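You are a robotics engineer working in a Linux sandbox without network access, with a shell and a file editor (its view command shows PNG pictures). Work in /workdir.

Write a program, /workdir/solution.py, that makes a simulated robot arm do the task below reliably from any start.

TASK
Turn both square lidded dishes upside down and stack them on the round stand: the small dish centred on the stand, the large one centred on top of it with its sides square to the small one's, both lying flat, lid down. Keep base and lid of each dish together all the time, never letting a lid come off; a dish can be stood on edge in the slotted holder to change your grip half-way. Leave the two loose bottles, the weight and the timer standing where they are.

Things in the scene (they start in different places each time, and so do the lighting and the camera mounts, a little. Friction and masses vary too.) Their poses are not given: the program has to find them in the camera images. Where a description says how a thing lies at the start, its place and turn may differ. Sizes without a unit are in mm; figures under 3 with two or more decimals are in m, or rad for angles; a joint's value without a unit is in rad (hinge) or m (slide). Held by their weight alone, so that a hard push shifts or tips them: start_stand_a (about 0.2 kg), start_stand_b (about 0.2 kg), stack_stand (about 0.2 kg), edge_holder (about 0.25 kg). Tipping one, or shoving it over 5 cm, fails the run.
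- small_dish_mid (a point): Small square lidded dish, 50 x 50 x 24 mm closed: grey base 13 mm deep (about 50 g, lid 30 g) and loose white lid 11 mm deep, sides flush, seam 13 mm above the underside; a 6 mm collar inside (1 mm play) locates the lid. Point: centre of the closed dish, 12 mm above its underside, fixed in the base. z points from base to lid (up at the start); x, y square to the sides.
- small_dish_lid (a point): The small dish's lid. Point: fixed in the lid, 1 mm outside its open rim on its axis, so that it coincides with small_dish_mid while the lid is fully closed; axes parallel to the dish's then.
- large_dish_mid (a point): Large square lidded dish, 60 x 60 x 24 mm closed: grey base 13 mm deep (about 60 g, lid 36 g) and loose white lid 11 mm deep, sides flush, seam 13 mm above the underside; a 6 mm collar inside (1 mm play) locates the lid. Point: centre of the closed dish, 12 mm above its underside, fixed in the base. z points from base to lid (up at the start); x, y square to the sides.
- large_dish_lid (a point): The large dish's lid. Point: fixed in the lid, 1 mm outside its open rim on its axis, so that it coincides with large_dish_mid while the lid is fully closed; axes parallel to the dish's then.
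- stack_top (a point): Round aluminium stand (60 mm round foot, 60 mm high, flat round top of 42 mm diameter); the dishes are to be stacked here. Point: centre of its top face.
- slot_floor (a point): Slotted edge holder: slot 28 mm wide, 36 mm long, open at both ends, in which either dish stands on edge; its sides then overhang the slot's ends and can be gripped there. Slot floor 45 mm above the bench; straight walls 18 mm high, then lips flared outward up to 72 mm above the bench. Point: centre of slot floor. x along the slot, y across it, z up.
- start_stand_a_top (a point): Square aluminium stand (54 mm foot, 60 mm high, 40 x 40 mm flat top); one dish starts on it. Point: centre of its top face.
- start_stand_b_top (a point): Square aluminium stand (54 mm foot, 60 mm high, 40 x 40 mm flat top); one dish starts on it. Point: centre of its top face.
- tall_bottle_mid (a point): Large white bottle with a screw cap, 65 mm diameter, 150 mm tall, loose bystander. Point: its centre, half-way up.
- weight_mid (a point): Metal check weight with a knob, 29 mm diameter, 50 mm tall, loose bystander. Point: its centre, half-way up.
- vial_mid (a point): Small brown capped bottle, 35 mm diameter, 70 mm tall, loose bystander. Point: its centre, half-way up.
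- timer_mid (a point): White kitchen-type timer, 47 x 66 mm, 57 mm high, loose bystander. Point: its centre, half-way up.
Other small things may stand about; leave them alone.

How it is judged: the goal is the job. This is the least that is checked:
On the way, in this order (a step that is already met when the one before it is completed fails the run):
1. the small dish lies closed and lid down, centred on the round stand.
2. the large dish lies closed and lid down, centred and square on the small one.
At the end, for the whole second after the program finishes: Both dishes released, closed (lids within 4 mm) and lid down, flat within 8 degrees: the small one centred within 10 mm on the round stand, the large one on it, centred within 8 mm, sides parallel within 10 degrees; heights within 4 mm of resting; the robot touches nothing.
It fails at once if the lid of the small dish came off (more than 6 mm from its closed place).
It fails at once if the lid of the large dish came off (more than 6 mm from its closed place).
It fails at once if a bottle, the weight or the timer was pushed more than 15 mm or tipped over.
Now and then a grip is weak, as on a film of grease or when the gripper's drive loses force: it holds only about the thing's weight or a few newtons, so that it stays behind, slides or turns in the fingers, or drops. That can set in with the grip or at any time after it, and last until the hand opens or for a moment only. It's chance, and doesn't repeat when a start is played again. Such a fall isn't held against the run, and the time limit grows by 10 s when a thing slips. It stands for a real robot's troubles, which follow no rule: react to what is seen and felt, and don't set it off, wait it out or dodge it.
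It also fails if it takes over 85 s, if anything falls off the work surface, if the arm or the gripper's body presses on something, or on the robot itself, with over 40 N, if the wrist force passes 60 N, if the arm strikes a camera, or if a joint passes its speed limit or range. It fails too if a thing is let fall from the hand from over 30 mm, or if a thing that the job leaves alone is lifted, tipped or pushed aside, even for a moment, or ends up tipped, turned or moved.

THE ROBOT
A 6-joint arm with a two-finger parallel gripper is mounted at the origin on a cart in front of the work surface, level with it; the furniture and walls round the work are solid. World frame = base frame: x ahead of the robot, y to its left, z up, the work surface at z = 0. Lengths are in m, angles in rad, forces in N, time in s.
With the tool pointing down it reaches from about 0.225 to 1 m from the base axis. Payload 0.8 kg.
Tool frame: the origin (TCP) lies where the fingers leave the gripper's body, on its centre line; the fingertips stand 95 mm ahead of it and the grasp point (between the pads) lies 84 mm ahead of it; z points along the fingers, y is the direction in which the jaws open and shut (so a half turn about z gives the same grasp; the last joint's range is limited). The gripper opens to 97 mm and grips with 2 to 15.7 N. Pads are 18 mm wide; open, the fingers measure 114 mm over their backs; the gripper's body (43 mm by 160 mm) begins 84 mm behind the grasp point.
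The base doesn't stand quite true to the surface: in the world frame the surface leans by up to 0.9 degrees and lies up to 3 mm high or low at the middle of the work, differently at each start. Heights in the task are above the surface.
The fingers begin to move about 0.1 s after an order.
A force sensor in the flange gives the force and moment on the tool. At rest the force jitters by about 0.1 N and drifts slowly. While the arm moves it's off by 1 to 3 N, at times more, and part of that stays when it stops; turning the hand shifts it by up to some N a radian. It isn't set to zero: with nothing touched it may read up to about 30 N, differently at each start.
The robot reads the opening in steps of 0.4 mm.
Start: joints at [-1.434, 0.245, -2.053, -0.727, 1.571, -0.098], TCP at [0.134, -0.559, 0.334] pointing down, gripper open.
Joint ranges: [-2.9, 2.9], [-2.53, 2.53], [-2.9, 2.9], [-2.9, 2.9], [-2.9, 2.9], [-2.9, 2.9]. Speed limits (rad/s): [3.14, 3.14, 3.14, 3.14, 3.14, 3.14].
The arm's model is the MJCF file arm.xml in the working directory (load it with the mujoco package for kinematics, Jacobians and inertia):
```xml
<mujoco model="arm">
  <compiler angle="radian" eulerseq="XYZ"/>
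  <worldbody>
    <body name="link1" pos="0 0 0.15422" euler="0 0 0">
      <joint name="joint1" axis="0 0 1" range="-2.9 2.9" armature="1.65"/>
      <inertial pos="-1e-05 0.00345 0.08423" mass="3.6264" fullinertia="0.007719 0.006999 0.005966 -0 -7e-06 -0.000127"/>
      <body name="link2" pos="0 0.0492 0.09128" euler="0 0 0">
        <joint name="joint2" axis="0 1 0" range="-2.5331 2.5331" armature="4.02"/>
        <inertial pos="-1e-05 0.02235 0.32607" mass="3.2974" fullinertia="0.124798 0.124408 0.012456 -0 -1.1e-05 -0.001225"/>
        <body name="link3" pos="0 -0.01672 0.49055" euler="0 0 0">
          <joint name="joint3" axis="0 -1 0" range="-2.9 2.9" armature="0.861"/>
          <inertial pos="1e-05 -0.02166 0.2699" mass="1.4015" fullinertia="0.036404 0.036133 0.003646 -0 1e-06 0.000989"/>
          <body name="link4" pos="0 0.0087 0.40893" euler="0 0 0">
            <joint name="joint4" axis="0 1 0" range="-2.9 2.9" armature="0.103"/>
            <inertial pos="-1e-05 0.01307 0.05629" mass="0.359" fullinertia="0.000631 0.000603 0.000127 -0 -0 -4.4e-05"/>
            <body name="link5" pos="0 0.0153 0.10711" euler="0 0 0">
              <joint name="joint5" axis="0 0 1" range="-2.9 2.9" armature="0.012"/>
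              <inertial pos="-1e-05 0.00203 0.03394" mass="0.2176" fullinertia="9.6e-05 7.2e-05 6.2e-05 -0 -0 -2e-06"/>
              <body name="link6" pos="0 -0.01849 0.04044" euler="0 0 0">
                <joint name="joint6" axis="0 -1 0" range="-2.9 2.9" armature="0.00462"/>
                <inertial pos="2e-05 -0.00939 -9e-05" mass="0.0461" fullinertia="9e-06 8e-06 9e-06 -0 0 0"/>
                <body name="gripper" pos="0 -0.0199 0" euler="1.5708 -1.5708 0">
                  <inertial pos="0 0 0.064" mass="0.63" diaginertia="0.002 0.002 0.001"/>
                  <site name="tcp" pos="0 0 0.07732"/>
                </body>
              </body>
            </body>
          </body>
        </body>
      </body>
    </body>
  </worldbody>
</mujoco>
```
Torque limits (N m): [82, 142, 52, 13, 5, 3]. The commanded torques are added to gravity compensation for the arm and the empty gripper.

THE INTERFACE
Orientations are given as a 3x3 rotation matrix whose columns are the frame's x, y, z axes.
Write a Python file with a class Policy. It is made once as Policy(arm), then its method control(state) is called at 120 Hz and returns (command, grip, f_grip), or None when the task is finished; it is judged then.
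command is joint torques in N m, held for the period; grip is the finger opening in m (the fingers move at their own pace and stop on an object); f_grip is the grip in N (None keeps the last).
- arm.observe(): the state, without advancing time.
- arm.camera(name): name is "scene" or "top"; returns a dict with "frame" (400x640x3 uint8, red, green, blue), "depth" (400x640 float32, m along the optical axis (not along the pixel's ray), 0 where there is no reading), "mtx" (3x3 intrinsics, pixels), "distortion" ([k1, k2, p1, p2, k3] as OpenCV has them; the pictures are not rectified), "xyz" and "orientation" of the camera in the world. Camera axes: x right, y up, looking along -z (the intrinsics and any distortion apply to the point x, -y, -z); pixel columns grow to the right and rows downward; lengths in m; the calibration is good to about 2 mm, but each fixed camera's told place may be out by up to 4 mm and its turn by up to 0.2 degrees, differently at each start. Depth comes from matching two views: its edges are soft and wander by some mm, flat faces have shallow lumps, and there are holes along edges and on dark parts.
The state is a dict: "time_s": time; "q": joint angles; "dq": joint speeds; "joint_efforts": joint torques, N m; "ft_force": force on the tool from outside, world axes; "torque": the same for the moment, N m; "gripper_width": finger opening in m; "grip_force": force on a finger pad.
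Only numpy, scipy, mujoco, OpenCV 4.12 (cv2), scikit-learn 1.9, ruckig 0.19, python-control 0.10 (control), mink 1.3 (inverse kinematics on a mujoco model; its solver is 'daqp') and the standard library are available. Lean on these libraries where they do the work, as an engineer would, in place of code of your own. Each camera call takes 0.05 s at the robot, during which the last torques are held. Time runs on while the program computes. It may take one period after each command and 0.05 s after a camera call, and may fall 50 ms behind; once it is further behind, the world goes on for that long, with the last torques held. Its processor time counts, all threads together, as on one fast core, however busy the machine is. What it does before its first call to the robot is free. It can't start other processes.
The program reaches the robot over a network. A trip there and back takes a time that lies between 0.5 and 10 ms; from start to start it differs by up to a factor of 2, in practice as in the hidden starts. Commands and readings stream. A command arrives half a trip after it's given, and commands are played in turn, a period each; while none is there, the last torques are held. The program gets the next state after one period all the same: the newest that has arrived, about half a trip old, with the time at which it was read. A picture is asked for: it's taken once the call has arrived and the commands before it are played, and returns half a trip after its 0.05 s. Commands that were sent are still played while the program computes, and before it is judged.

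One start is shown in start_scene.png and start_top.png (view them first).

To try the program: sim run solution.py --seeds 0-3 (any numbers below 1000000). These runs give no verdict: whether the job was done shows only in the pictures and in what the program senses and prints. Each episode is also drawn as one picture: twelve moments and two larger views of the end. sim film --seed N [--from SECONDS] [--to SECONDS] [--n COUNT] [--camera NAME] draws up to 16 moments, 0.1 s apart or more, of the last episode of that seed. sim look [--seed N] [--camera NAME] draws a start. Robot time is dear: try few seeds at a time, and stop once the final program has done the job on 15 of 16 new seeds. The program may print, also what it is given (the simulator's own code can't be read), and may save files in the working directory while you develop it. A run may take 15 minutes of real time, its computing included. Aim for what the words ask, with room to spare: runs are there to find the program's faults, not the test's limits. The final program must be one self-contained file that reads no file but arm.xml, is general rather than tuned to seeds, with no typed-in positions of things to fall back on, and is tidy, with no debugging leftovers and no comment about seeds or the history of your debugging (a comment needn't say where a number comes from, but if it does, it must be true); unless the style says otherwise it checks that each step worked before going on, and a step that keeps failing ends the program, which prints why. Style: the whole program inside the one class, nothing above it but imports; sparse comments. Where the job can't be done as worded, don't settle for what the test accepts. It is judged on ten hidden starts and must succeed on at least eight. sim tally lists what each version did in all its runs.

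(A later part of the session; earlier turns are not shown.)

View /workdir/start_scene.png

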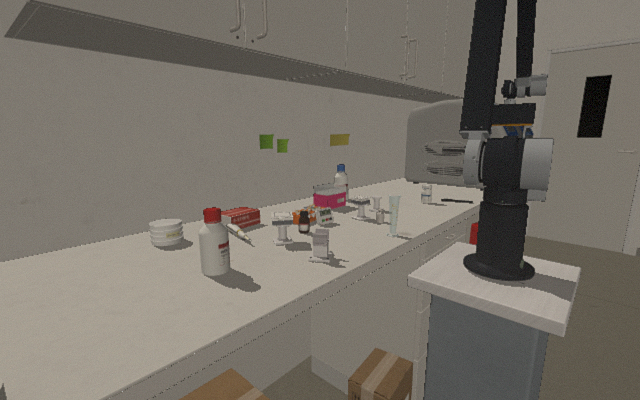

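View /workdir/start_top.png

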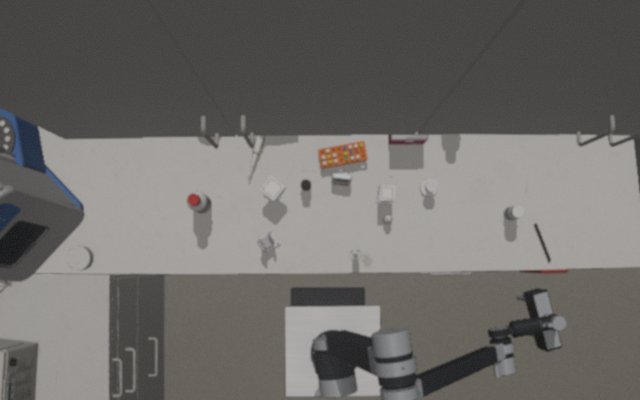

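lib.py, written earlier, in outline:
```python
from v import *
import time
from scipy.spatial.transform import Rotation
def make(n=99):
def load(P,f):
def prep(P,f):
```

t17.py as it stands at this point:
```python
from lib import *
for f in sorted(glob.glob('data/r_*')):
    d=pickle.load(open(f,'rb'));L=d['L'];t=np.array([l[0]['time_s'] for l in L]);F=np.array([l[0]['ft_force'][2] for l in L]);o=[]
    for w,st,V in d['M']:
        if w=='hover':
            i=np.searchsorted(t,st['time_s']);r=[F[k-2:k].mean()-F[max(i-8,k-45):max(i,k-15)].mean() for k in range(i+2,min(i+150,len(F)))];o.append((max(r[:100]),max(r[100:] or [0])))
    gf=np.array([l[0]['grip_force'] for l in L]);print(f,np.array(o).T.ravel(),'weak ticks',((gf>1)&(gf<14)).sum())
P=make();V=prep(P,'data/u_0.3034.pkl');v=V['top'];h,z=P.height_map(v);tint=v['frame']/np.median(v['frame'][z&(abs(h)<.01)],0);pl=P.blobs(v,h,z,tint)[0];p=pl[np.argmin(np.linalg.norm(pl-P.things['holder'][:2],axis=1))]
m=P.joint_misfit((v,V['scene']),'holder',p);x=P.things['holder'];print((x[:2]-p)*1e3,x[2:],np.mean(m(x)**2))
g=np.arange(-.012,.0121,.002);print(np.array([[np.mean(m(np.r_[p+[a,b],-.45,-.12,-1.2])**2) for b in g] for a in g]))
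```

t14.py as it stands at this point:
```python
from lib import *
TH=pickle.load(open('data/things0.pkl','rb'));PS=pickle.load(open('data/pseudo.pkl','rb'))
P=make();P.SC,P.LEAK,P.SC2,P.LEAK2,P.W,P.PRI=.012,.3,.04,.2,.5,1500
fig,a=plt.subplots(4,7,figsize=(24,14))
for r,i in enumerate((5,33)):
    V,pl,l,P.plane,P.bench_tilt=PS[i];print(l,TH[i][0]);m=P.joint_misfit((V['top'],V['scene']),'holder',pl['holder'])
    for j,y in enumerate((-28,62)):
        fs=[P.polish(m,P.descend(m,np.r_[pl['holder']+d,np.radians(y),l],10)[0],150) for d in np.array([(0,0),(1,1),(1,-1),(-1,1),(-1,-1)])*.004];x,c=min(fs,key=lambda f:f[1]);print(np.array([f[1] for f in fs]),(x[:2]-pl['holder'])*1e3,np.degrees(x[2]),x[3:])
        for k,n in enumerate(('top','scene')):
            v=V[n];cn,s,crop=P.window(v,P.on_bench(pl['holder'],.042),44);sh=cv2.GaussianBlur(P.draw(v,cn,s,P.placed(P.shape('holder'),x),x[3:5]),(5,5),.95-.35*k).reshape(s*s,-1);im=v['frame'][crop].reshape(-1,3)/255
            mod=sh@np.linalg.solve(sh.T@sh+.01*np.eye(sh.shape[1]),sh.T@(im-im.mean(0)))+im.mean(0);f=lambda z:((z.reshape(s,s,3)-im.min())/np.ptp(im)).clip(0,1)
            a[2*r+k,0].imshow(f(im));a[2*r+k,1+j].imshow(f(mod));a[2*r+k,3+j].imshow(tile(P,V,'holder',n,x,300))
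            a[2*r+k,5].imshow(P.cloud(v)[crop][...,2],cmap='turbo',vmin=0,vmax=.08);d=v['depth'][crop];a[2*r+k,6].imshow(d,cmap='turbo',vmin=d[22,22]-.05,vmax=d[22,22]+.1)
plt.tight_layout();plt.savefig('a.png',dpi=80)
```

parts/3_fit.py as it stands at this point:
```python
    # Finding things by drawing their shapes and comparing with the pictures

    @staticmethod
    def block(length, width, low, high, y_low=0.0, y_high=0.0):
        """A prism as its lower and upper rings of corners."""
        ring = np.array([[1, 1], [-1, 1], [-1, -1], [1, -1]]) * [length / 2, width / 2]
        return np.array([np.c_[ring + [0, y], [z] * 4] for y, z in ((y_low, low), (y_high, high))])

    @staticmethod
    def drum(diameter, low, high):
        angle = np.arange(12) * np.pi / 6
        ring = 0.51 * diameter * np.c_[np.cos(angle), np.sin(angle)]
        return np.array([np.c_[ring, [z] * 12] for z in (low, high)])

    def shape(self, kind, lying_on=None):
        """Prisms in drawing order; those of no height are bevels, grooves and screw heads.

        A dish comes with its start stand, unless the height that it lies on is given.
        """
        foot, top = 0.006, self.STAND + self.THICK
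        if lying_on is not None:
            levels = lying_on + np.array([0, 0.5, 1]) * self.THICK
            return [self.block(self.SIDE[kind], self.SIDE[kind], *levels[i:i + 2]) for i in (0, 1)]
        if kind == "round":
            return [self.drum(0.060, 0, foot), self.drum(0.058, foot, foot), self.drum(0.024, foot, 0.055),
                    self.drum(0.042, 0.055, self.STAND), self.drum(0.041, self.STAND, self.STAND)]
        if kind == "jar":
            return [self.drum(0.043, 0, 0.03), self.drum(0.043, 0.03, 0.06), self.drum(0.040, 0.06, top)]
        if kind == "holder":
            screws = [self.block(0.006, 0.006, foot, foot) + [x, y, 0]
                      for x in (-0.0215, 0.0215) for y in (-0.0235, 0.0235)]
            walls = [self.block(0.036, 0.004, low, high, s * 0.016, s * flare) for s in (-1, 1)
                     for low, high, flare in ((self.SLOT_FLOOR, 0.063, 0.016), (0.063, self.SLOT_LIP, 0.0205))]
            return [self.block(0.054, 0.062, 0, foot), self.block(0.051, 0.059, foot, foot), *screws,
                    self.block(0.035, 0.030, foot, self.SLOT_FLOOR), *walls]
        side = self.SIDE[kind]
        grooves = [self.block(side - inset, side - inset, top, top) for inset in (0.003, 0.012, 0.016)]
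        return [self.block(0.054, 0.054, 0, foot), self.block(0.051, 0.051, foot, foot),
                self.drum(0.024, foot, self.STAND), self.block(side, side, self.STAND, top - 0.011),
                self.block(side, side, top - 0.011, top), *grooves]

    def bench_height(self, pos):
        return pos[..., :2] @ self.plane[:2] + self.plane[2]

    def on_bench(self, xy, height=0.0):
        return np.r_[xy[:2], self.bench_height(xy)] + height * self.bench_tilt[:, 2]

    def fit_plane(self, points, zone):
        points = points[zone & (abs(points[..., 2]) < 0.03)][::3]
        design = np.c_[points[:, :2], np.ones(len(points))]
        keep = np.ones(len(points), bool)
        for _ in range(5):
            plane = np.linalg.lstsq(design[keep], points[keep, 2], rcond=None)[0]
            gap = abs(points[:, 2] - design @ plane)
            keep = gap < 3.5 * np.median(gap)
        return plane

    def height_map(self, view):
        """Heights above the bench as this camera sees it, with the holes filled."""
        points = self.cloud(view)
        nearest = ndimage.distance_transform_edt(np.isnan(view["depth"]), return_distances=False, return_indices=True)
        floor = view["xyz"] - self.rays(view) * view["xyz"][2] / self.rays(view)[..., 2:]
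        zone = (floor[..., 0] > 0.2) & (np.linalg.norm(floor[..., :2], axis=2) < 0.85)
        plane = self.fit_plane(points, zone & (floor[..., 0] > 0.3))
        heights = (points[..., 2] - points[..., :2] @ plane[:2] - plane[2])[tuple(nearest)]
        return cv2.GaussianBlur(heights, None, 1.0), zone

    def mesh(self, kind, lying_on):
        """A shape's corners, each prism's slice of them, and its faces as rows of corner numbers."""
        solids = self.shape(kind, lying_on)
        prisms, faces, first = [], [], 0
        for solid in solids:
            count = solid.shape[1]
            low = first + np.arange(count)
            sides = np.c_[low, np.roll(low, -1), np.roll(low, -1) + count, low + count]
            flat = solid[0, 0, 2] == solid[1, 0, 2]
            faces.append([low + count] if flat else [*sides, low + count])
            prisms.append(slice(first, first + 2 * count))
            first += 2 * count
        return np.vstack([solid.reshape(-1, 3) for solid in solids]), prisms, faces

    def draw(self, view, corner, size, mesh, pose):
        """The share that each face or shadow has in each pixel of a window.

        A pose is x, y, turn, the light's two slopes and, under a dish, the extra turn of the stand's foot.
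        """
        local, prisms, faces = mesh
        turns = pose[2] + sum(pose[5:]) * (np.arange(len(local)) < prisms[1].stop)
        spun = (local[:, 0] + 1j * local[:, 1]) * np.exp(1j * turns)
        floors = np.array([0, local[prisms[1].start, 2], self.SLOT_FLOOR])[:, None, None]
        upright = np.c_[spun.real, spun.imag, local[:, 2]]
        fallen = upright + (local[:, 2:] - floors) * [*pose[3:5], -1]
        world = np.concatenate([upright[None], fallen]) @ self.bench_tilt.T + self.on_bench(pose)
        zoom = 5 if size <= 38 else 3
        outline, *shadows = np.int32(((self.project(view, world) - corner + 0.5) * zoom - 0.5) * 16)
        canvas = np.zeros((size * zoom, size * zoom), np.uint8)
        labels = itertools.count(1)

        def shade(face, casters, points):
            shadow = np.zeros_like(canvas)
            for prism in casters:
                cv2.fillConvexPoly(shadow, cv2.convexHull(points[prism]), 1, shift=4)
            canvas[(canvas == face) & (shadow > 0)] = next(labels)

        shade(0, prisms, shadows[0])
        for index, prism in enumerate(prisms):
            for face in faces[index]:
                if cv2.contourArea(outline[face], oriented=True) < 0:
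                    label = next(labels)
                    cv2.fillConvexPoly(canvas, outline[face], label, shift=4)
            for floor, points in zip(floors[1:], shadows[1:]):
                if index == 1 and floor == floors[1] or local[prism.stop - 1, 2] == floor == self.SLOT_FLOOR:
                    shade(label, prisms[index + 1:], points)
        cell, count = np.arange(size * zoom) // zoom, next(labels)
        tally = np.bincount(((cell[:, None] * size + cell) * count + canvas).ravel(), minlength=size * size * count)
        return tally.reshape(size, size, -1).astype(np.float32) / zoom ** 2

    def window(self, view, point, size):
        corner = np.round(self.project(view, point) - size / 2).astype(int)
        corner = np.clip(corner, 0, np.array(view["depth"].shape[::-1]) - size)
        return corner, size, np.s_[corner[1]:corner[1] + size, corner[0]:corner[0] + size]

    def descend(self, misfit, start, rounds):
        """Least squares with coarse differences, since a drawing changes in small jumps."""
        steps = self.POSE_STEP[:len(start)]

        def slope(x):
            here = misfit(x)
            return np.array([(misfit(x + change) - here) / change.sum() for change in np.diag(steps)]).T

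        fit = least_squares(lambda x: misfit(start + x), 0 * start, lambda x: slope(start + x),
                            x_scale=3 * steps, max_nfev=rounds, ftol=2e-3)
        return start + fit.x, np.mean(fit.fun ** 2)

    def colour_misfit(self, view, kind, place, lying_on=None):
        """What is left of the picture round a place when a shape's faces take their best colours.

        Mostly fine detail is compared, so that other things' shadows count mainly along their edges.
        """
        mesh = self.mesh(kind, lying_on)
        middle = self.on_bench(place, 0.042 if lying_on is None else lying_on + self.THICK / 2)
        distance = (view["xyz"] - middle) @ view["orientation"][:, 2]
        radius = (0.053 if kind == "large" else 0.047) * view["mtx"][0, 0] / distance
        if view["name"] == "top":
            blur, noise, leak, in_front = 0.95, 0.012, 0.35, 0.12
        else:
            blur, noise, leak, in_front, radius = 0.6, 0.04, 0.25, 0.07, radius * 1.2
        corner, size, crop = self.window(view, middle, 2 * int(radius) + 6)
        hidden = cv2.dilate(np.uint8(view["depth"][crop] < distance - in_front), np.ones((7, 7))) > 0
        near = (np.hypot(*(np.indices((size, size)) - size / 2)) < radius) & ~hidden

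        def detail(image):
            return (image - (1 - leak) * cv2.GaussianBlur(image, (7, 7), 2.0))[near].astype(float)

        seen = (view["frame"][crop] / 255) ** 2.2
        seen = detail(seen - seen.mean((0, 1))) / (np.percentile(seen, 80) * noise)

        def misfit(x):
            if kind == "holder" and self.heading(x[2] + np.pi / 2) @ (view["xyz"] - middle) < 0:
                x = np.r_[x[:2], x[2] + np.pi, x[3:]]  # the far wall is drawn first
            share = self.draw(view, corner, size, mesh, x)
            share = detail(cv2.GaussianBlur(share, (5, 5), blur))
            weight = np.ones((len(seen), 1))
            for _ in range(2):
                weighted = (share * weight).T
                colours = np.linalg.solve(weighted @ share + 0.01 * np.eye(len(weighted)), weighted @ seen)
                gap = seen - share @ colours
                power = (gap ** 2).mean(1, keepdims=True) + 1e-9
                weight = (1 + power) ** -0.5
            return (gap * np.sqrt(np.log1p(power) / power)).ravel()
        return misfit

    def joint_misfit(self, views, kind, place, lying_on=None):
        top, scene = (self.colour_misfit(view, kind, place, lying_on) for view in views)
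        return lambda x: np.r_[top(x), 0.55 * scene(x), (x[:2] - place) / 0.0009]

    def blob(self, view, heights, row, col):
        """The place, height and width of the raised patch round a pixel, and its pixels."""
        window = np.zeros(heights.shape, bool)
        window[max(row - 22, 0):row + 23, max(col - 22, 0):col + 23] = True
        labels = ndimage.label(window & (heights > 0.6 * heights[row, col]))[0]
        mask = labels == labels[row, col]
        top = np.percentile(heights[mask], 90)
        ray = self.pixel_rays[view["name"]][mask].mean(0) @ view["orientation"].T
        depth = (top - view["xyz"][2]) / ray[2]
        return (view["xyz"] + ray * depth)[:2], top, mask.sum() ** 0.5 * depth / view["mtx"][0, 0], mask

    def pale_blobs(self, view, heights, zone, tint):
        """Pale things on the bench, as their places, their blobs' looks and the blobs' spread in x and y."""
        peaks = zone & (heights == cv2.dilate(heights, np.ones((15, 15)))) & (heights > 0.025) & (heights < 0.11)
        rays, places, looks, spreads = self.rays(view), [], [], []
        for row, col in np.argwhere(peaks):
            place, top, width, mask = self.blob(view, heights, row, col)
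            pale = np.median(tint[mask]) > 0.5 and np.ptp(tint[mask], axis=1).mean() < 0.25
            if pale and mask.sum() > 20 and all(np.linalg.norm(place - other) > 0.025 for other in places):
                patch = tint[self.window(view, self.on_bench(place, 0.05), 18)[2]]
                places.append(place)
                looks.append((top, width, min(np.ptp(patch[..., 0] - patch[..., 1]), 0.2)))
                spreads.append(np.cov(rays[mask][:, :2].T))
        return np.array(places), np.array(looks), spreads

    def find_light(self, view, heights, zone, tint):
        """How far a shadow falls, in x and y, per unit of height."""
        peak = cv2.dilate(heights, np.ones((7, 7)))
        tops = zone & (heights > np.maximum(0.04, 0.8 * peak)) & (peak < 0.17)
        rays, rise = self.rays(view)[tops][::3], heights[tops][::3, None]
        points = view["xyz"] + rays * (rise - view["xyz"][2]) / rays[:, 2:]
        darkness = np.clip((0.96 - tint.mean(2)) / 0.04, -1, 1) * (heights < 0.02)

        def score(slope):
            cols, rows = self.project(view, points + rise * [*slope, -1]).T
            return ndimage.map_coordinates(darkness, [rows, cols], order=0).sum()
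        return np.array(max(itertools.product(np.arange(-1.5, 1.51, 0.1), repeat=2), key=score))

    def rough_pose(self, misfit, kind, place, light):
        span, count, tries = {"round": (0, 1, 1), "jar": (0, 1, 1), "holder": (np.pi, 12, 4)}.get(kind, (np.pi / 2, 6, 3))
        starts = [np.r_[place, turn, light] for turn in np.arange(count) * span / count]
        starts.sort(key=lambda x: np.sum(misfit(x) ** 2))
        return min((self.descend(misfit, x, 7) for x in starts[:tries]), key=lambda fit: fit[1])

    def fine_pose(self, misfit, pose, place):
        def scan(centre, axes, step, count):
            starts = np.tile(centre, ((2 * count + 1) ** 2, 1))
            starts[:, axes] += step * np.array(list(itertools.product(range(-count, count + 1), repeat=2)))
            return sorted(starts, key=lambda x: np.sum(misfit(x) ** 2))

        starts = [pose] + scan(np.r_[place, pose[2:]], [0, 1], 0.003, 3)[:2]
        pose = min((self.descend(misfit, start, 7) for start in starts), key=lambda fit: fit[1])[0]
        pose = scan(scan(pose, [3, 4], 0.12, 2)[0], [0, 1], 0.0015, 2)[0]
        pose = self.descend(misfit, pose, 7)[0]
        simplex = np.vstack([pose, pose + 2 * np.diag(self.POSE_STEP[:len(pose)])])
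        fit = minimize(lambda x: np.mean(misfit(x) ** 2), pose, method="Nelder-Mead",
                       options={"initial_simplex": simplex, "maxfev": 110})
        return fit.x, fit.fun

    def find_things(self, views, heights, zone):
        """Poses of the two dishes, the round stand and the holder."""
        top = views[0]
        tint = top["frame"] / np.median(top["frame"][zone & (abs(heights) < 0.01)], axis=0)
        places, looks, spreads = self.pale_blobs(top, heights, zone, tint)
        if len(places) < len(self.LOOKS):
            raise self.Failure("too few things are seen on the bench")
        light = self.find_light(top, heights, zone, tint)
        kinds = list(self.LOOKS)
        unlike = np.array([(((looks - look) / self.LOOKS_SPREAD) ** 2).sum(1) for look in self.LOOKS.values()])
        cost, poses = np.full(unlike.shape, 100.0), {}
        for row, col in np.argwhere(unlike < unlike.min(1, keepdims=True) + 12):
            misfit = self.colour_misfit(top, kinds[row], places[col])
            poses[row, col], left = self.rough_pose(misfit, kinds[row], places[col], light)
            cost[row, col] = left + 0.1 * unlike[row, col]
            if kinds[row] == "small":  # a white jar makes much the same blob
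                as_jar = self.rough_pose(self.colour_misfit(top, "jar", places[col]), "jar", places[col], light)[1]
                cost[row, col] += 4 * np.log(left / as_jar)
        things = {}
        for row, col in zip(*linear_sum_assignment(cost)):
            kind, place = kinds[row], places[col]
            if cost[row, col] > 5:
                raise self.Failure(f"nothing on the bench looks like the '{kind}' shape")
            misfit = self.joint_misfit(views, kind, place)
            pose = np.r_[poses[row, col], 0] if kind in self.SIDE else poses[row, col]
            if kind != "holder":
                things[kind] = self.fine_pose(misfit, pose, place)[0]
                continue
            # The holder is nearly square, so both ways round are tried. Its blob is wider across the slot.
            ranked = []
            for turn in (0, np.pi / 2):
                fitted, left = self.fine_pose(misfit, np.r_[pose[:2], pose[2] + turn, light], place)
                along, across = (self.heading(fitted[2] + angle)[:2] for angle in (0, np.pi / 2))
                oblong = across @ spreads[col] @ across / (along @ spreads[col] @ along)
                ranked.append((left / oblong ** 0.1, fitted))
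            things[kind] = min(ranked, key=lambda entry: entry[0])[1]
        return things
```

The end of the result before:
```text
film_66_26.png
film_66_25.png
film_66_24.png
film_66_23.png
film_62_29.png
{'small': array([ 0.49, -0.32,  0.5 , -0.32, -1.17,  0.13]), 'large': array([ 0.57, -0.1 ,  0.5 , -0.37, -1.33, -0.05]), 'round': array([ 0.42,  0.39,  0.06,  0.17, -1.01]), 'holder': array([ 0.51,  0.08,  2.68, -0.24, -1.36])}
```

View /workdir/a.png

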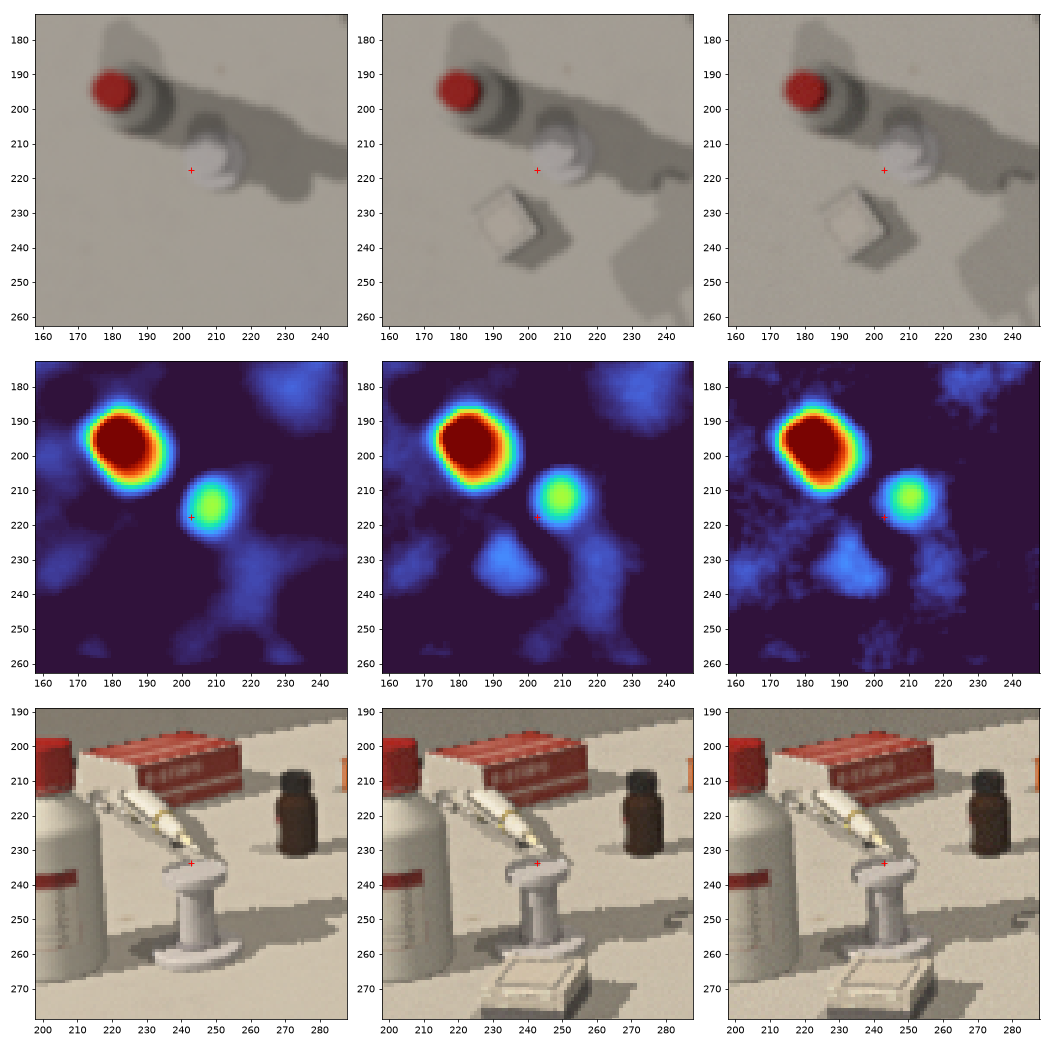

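```bash
cd /workdir; cat > t20.py <<'E'
from lib import *
P=make();V=prep(P,'data/u_0.3034.pkl');v=V['top'];h,z=P.height_map(v);tint=v['frame']/np.median(v['frame'][z&(abs(h)<.01)],0);pl=P.pale_blobs(v,h,z,tint)[0];p=pl[np.argmin(np.linalg.norm(pl-P.things['round'][:2],axis=1))]
x=P.things['round'];print((x[:2]-p)*1e3,x[2:]);g=np.arange(-.02,.0201,.002);fig,a=plt.subplots(2,3,figsize=(18,11))
for r,l in enumerate((x[3:],P.find_light(v,h,z,tint))):
  C=[]
  for n in V:
    m=P.colour_misfit(V[n],'round',p);C.append(np.array([[np.sum(m(np.r_[p+[s,t],0,l])**2) for t in g] for s in g]))
  for j,c in enumerate(C+[C[0]+.3*C[1]]):plt.colorbar(a[r,j].imshow(c,extent=(-21,21,21,-21),cmap='turbo'))
plt.tight_layout();plt.savefig('a.png',dpi=70)
E
python t20.py
```

View /workdir/a.png

```text
[-11.53  14.43] [ 0.06  0.17 -1.01]
```

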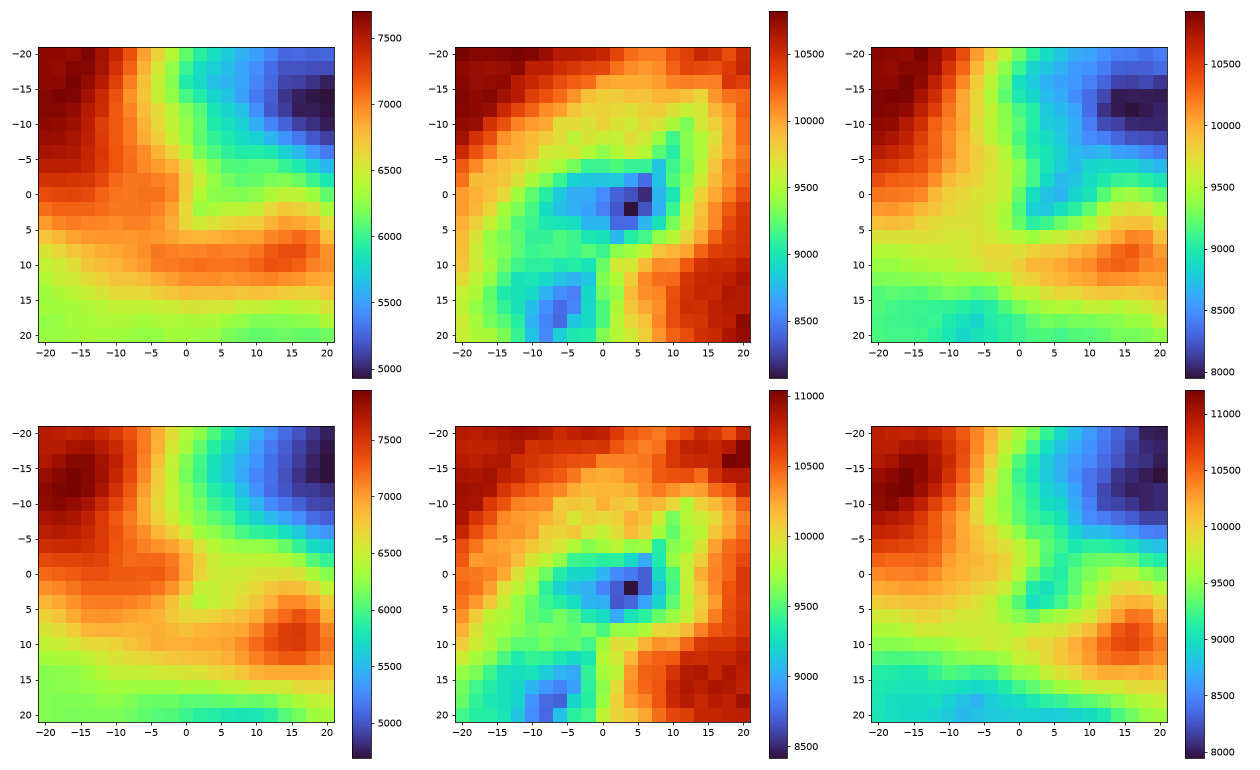

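```bash
cd /workdir; cat > t21.py <<'E'
from lib import *
from multiprocessing import Pool
import sys
PS=[(p[0],p[3],p[4]) for p in pickle.load(open('data/pseudo.pkl','rb'))];US=sorted(glob.glob('data/u_*'),key=os.path.getmtime)
def work(i):
    P=make()
    if i<len(PS):
        V,P.plane,P.bench_tilt=PS[i];key=i
    else:
        f=P.find_things;P.find_things=lambda *a:dict.fromkeys(P.LOOKS,np.zeros(5));P.map_obstacles=lambda *a:0;key=US[i-len(PS)];V=prep(P,key);P.find_things=f
    t=time.time()
    try:T=P.find_things((V['top'],V['scene']),*P.height_map(V['top']))
    except P.Failure as e:print(key,e);return key,None,None,0
    t=time.time()-t
    return key,T,np.hstack([tile(P,V,k,n,T[k]) for n in('top','scene') for k in T]),t
if __name__=='__main__':
    R=[r for r in Pool(4).map(work,range(len(PS)+len(US))) if r[1]];pickle.dump({r[0]:r[1] for r in R},open('data/ref_%s.pkl'%sys.argv[1],'wb'));print('t',np.mean([r[3] for r in R]),max(r[3] for r in R))
    if sys.argv[2:]:
        A=pickle.load(open('data/ref_%s.pkl'%sys.argv[2],'rb'));D=[];R=[r for r in R if r[0] in A]
        for key,T,im,t in R:
            d=[]
            for k in T:
                per=180 if k=='holder' else 90;d+=[np.linalg.norm(T[k][:2]-A[key][k][:2])*1e3]+([] if k=='round' else [abs((np.degrees(T[k][2]-A[key][k][2])+per/2)%per-per/2)/2])
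            D.append(d)
        D=np.array(D);print(np.median(D,0));o=np.argsort(-D.max(1))[:8]
        for i in o:print(R[i][0],D[i])
        cv2.imwrite('a.png',np.vstack([R[i][2] for i in o])[...,::-1])
E
OMP_NUM_THREADS=1 python t21.py a; python - <<'E'
s=open('parts/3_fit.py').read()
s=s.replace('''        seen = (view["frame"][crop] / 255) ** 2.2
        seen = detail(seen - seen.mean((0, 1))) / (np.percentile(seen, 80) * noise)
''','''        image = np.float32(view["frame"][crop] / 255) ** 2.2
        image = (image - image.mean((0, 1))) / np.percentile(image, 80)
        seen = detail(image) / noise
        # What lies behind the thing is guessed from its surroundings.
        unlit = (middle - view["xyz"])[:2] / (view["xyz"] - middle)[2]
        shares = [self.draw(view, corner, size, mesh, np.r_[place, turn, unlit]) for turn in np.arange(6) * np.pi / 6]
        hole = cv2.dilate(np.uint8(np.any([share[..., :2].sum(2) < 0.7 for share in shares], 0)), np.ones((3, 3)))
        behind = np.dstack([cv2.inpaint(100 * image[..., c], hole, 3, cv2.INPAINT_NS) / 100 for c in range(3)])
''')
s=s.replace('''            share = self.draw(view, corner, size, mesh, x)
            share = detail(cv2.GaussianBlur(share, (5, 5), blur))
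''','''            share = cv2.GaussianBlur(self.draw(view, corner, size, mesh, x), (5, 5), blur)
            share = detail(np.dstack([share, behind * (share[..., :1] + share[..., 1:2])]))
''')
s=s.replace("The share that each face or shadow has in each pixel of a window.","The share that each face or shadow has in each pixel of a window, the bench's two first.")
s=s.replace('''            return (gap * np.sqrt(np.log1p(power) / power)).ravel()''','''            stray = max(np.linalg.norm(x[:2] - place) - 0.007, 0) / 0.0003
            return np.r_[(gap * np.sqrt(np.log1p(power) / power)).ravel(), stray]''')
s=s.replace("np.r_[top(x), 0.55 * scene(x), (x[:2] - place) / 0.0009]","np.r_[top(x), 0.6 * scene(x)]")
s=s.replace("Mostly fine detail is compared, so that other things' shadows count mainly along their edges.","Mostly fine detail is compared, so that other things' shadows count mainly along their edges.")
open('parts/3_fit.py','w').write(s)
E
OMP_NUM_THREADS=1 python t21.py b a
```

View /workdir/a.png

```text
t 3.8179188203811645 4.834285020828247
29 nothing on the bench looks like the 'small' shape
19 nothing on the bench looks like the 'small' shape
t 4.153298531969388 4.785737991333008
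[0.35 0.17 0.28 0.12 0.54 0.32 0.14]
38 [608.46   6.76   0.14   0.25   0.26   0.46   0.04]
data/u_0.3034.pkl [ 1.04  1.19  0.86  0.57 11.84  0.17  0.62]
8 [5.21 4.06 0.61 0.69 0.13 0.34 0.2 ]
5 [0.72 1.46 0.42 0.46 2.82 0.7  0.01]
23 [0.29 0.35 2.75 0.06 0.85 0.42 0.05]
data/u_0.3273.pkl [0.33 0.05 2.29 0.11 0.33 0.06 0.02]
22 [0.15 0.14 2.1  1.17 0.44 0.19 0.03]
data/u_0.3333.pkl [1.11 0.2  0.09 0.42 1.9  1.44 0.6 ]
```

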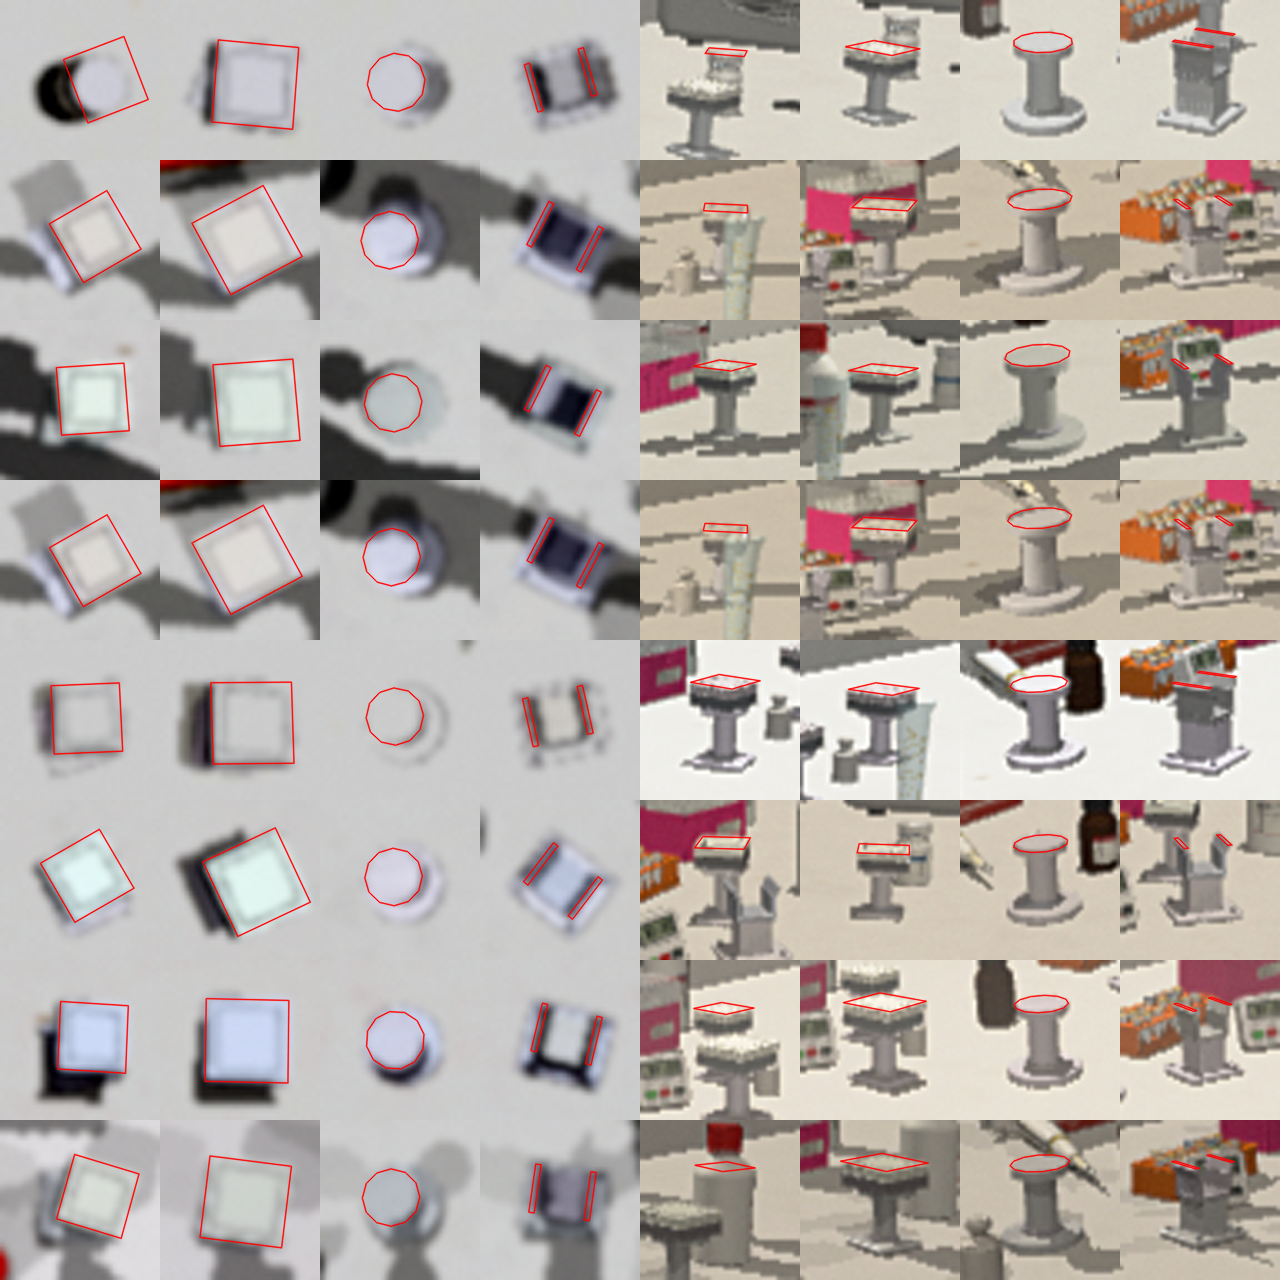

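```bash
cd /workdir; python - <<'E'
s=open('parts/3_fit.py').read()
a=s.index("        # What lies behind the thing");b=s.index("        def misfit(x):\n            if kind")
s=s[:a]+'''        behind = np.zeros((size, size, 0)) if plain else self.backdrop(view, corner, image, mesh, place)

'''+s[b:]
s=s.replace('''    def colour_misfit(self, view, kind, place, lying_on=None):''','''    def backdrop(self, view, corner, image, mesh, place):
        """What lies behind a thing, guessed from its surroundings."""
        unlit = (place - view["xyz"][:2]) / view["xyz"][2]
        shares = [self.draw(view, corner, len(image), mesh, np.r_[place, turn, unlit])
                  for turn in np.arange(6) * np.pi / 6]
        hole = cv2.dilate(np.uint8(np.any([share[..., :2].sum(2) < 0.7 for share in shares], 0)), np.ones((3, 3)))
        return np.dstack([cv2.inpaint(100 * image[..., c], hole, 3, cv2.INPAINT_NS) / 100 for c in range(3)])

    def colour_misfit(self, view, kind, place, lying_on=None, plain=False):''')
s=s.replace("count mainly along their edges.\n","count mainly along their edges.\n        A plain backdrop is less exact, but lets different shapes be compared.\n")
s=s.replace("self.colour_misfit(top, kinds[row], places[col])","self.colour_misfit(top, kinds[row], places[col], plain=True)").replace('''                as_jar = self.rough_pose(self.colour_misfit(top, "jar", places[col]), "jar", places[col], light)[1]
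                cost[row, col] += 4 * np.log(left / as_jar)''','''                misfit = self.colour_misfit(top, "jar", places[col], plain=True)
                cost[row, col] += 4 * np.log(left / self.rough_pose(misfit, "jar", places[col], light)[1])''')
open('parts/3_fit.py','w').write(s)
E
OMP_NUM_THREADS=1 python t21.py b a
```

View /workdir/a.png

```text
t 4.188503189086914 4.7477521896362305
[0.32 0.22 0.27 0.14 0.34 0.23 0.09]
data/u_0.3034.pkl [ 0.63  0.47  0.85  0.12 15.93  0.19  0.62]
8 [5.7  1.64 0.36 0.47 0.43 0.21 0.02]
23 [0.12 0.06 4.79 0.87 0.17 0.7  0.41]
5 [0.58 0.98 0.62 0.72 3.7  0.94 0.15]
12 [0.2  0.03 0.14 0.12 2.21 0.12 0.07]
data/u_0.3333.pkl [1.29 0.14 0.27 0.52 2.14 0.97 0.36]
37 [0.59 0.37 0.23 0.12 1.87 0.39 0.06]
13 [1.16 0.45 0.04 0.03 0.46 0.12 0.02]
```

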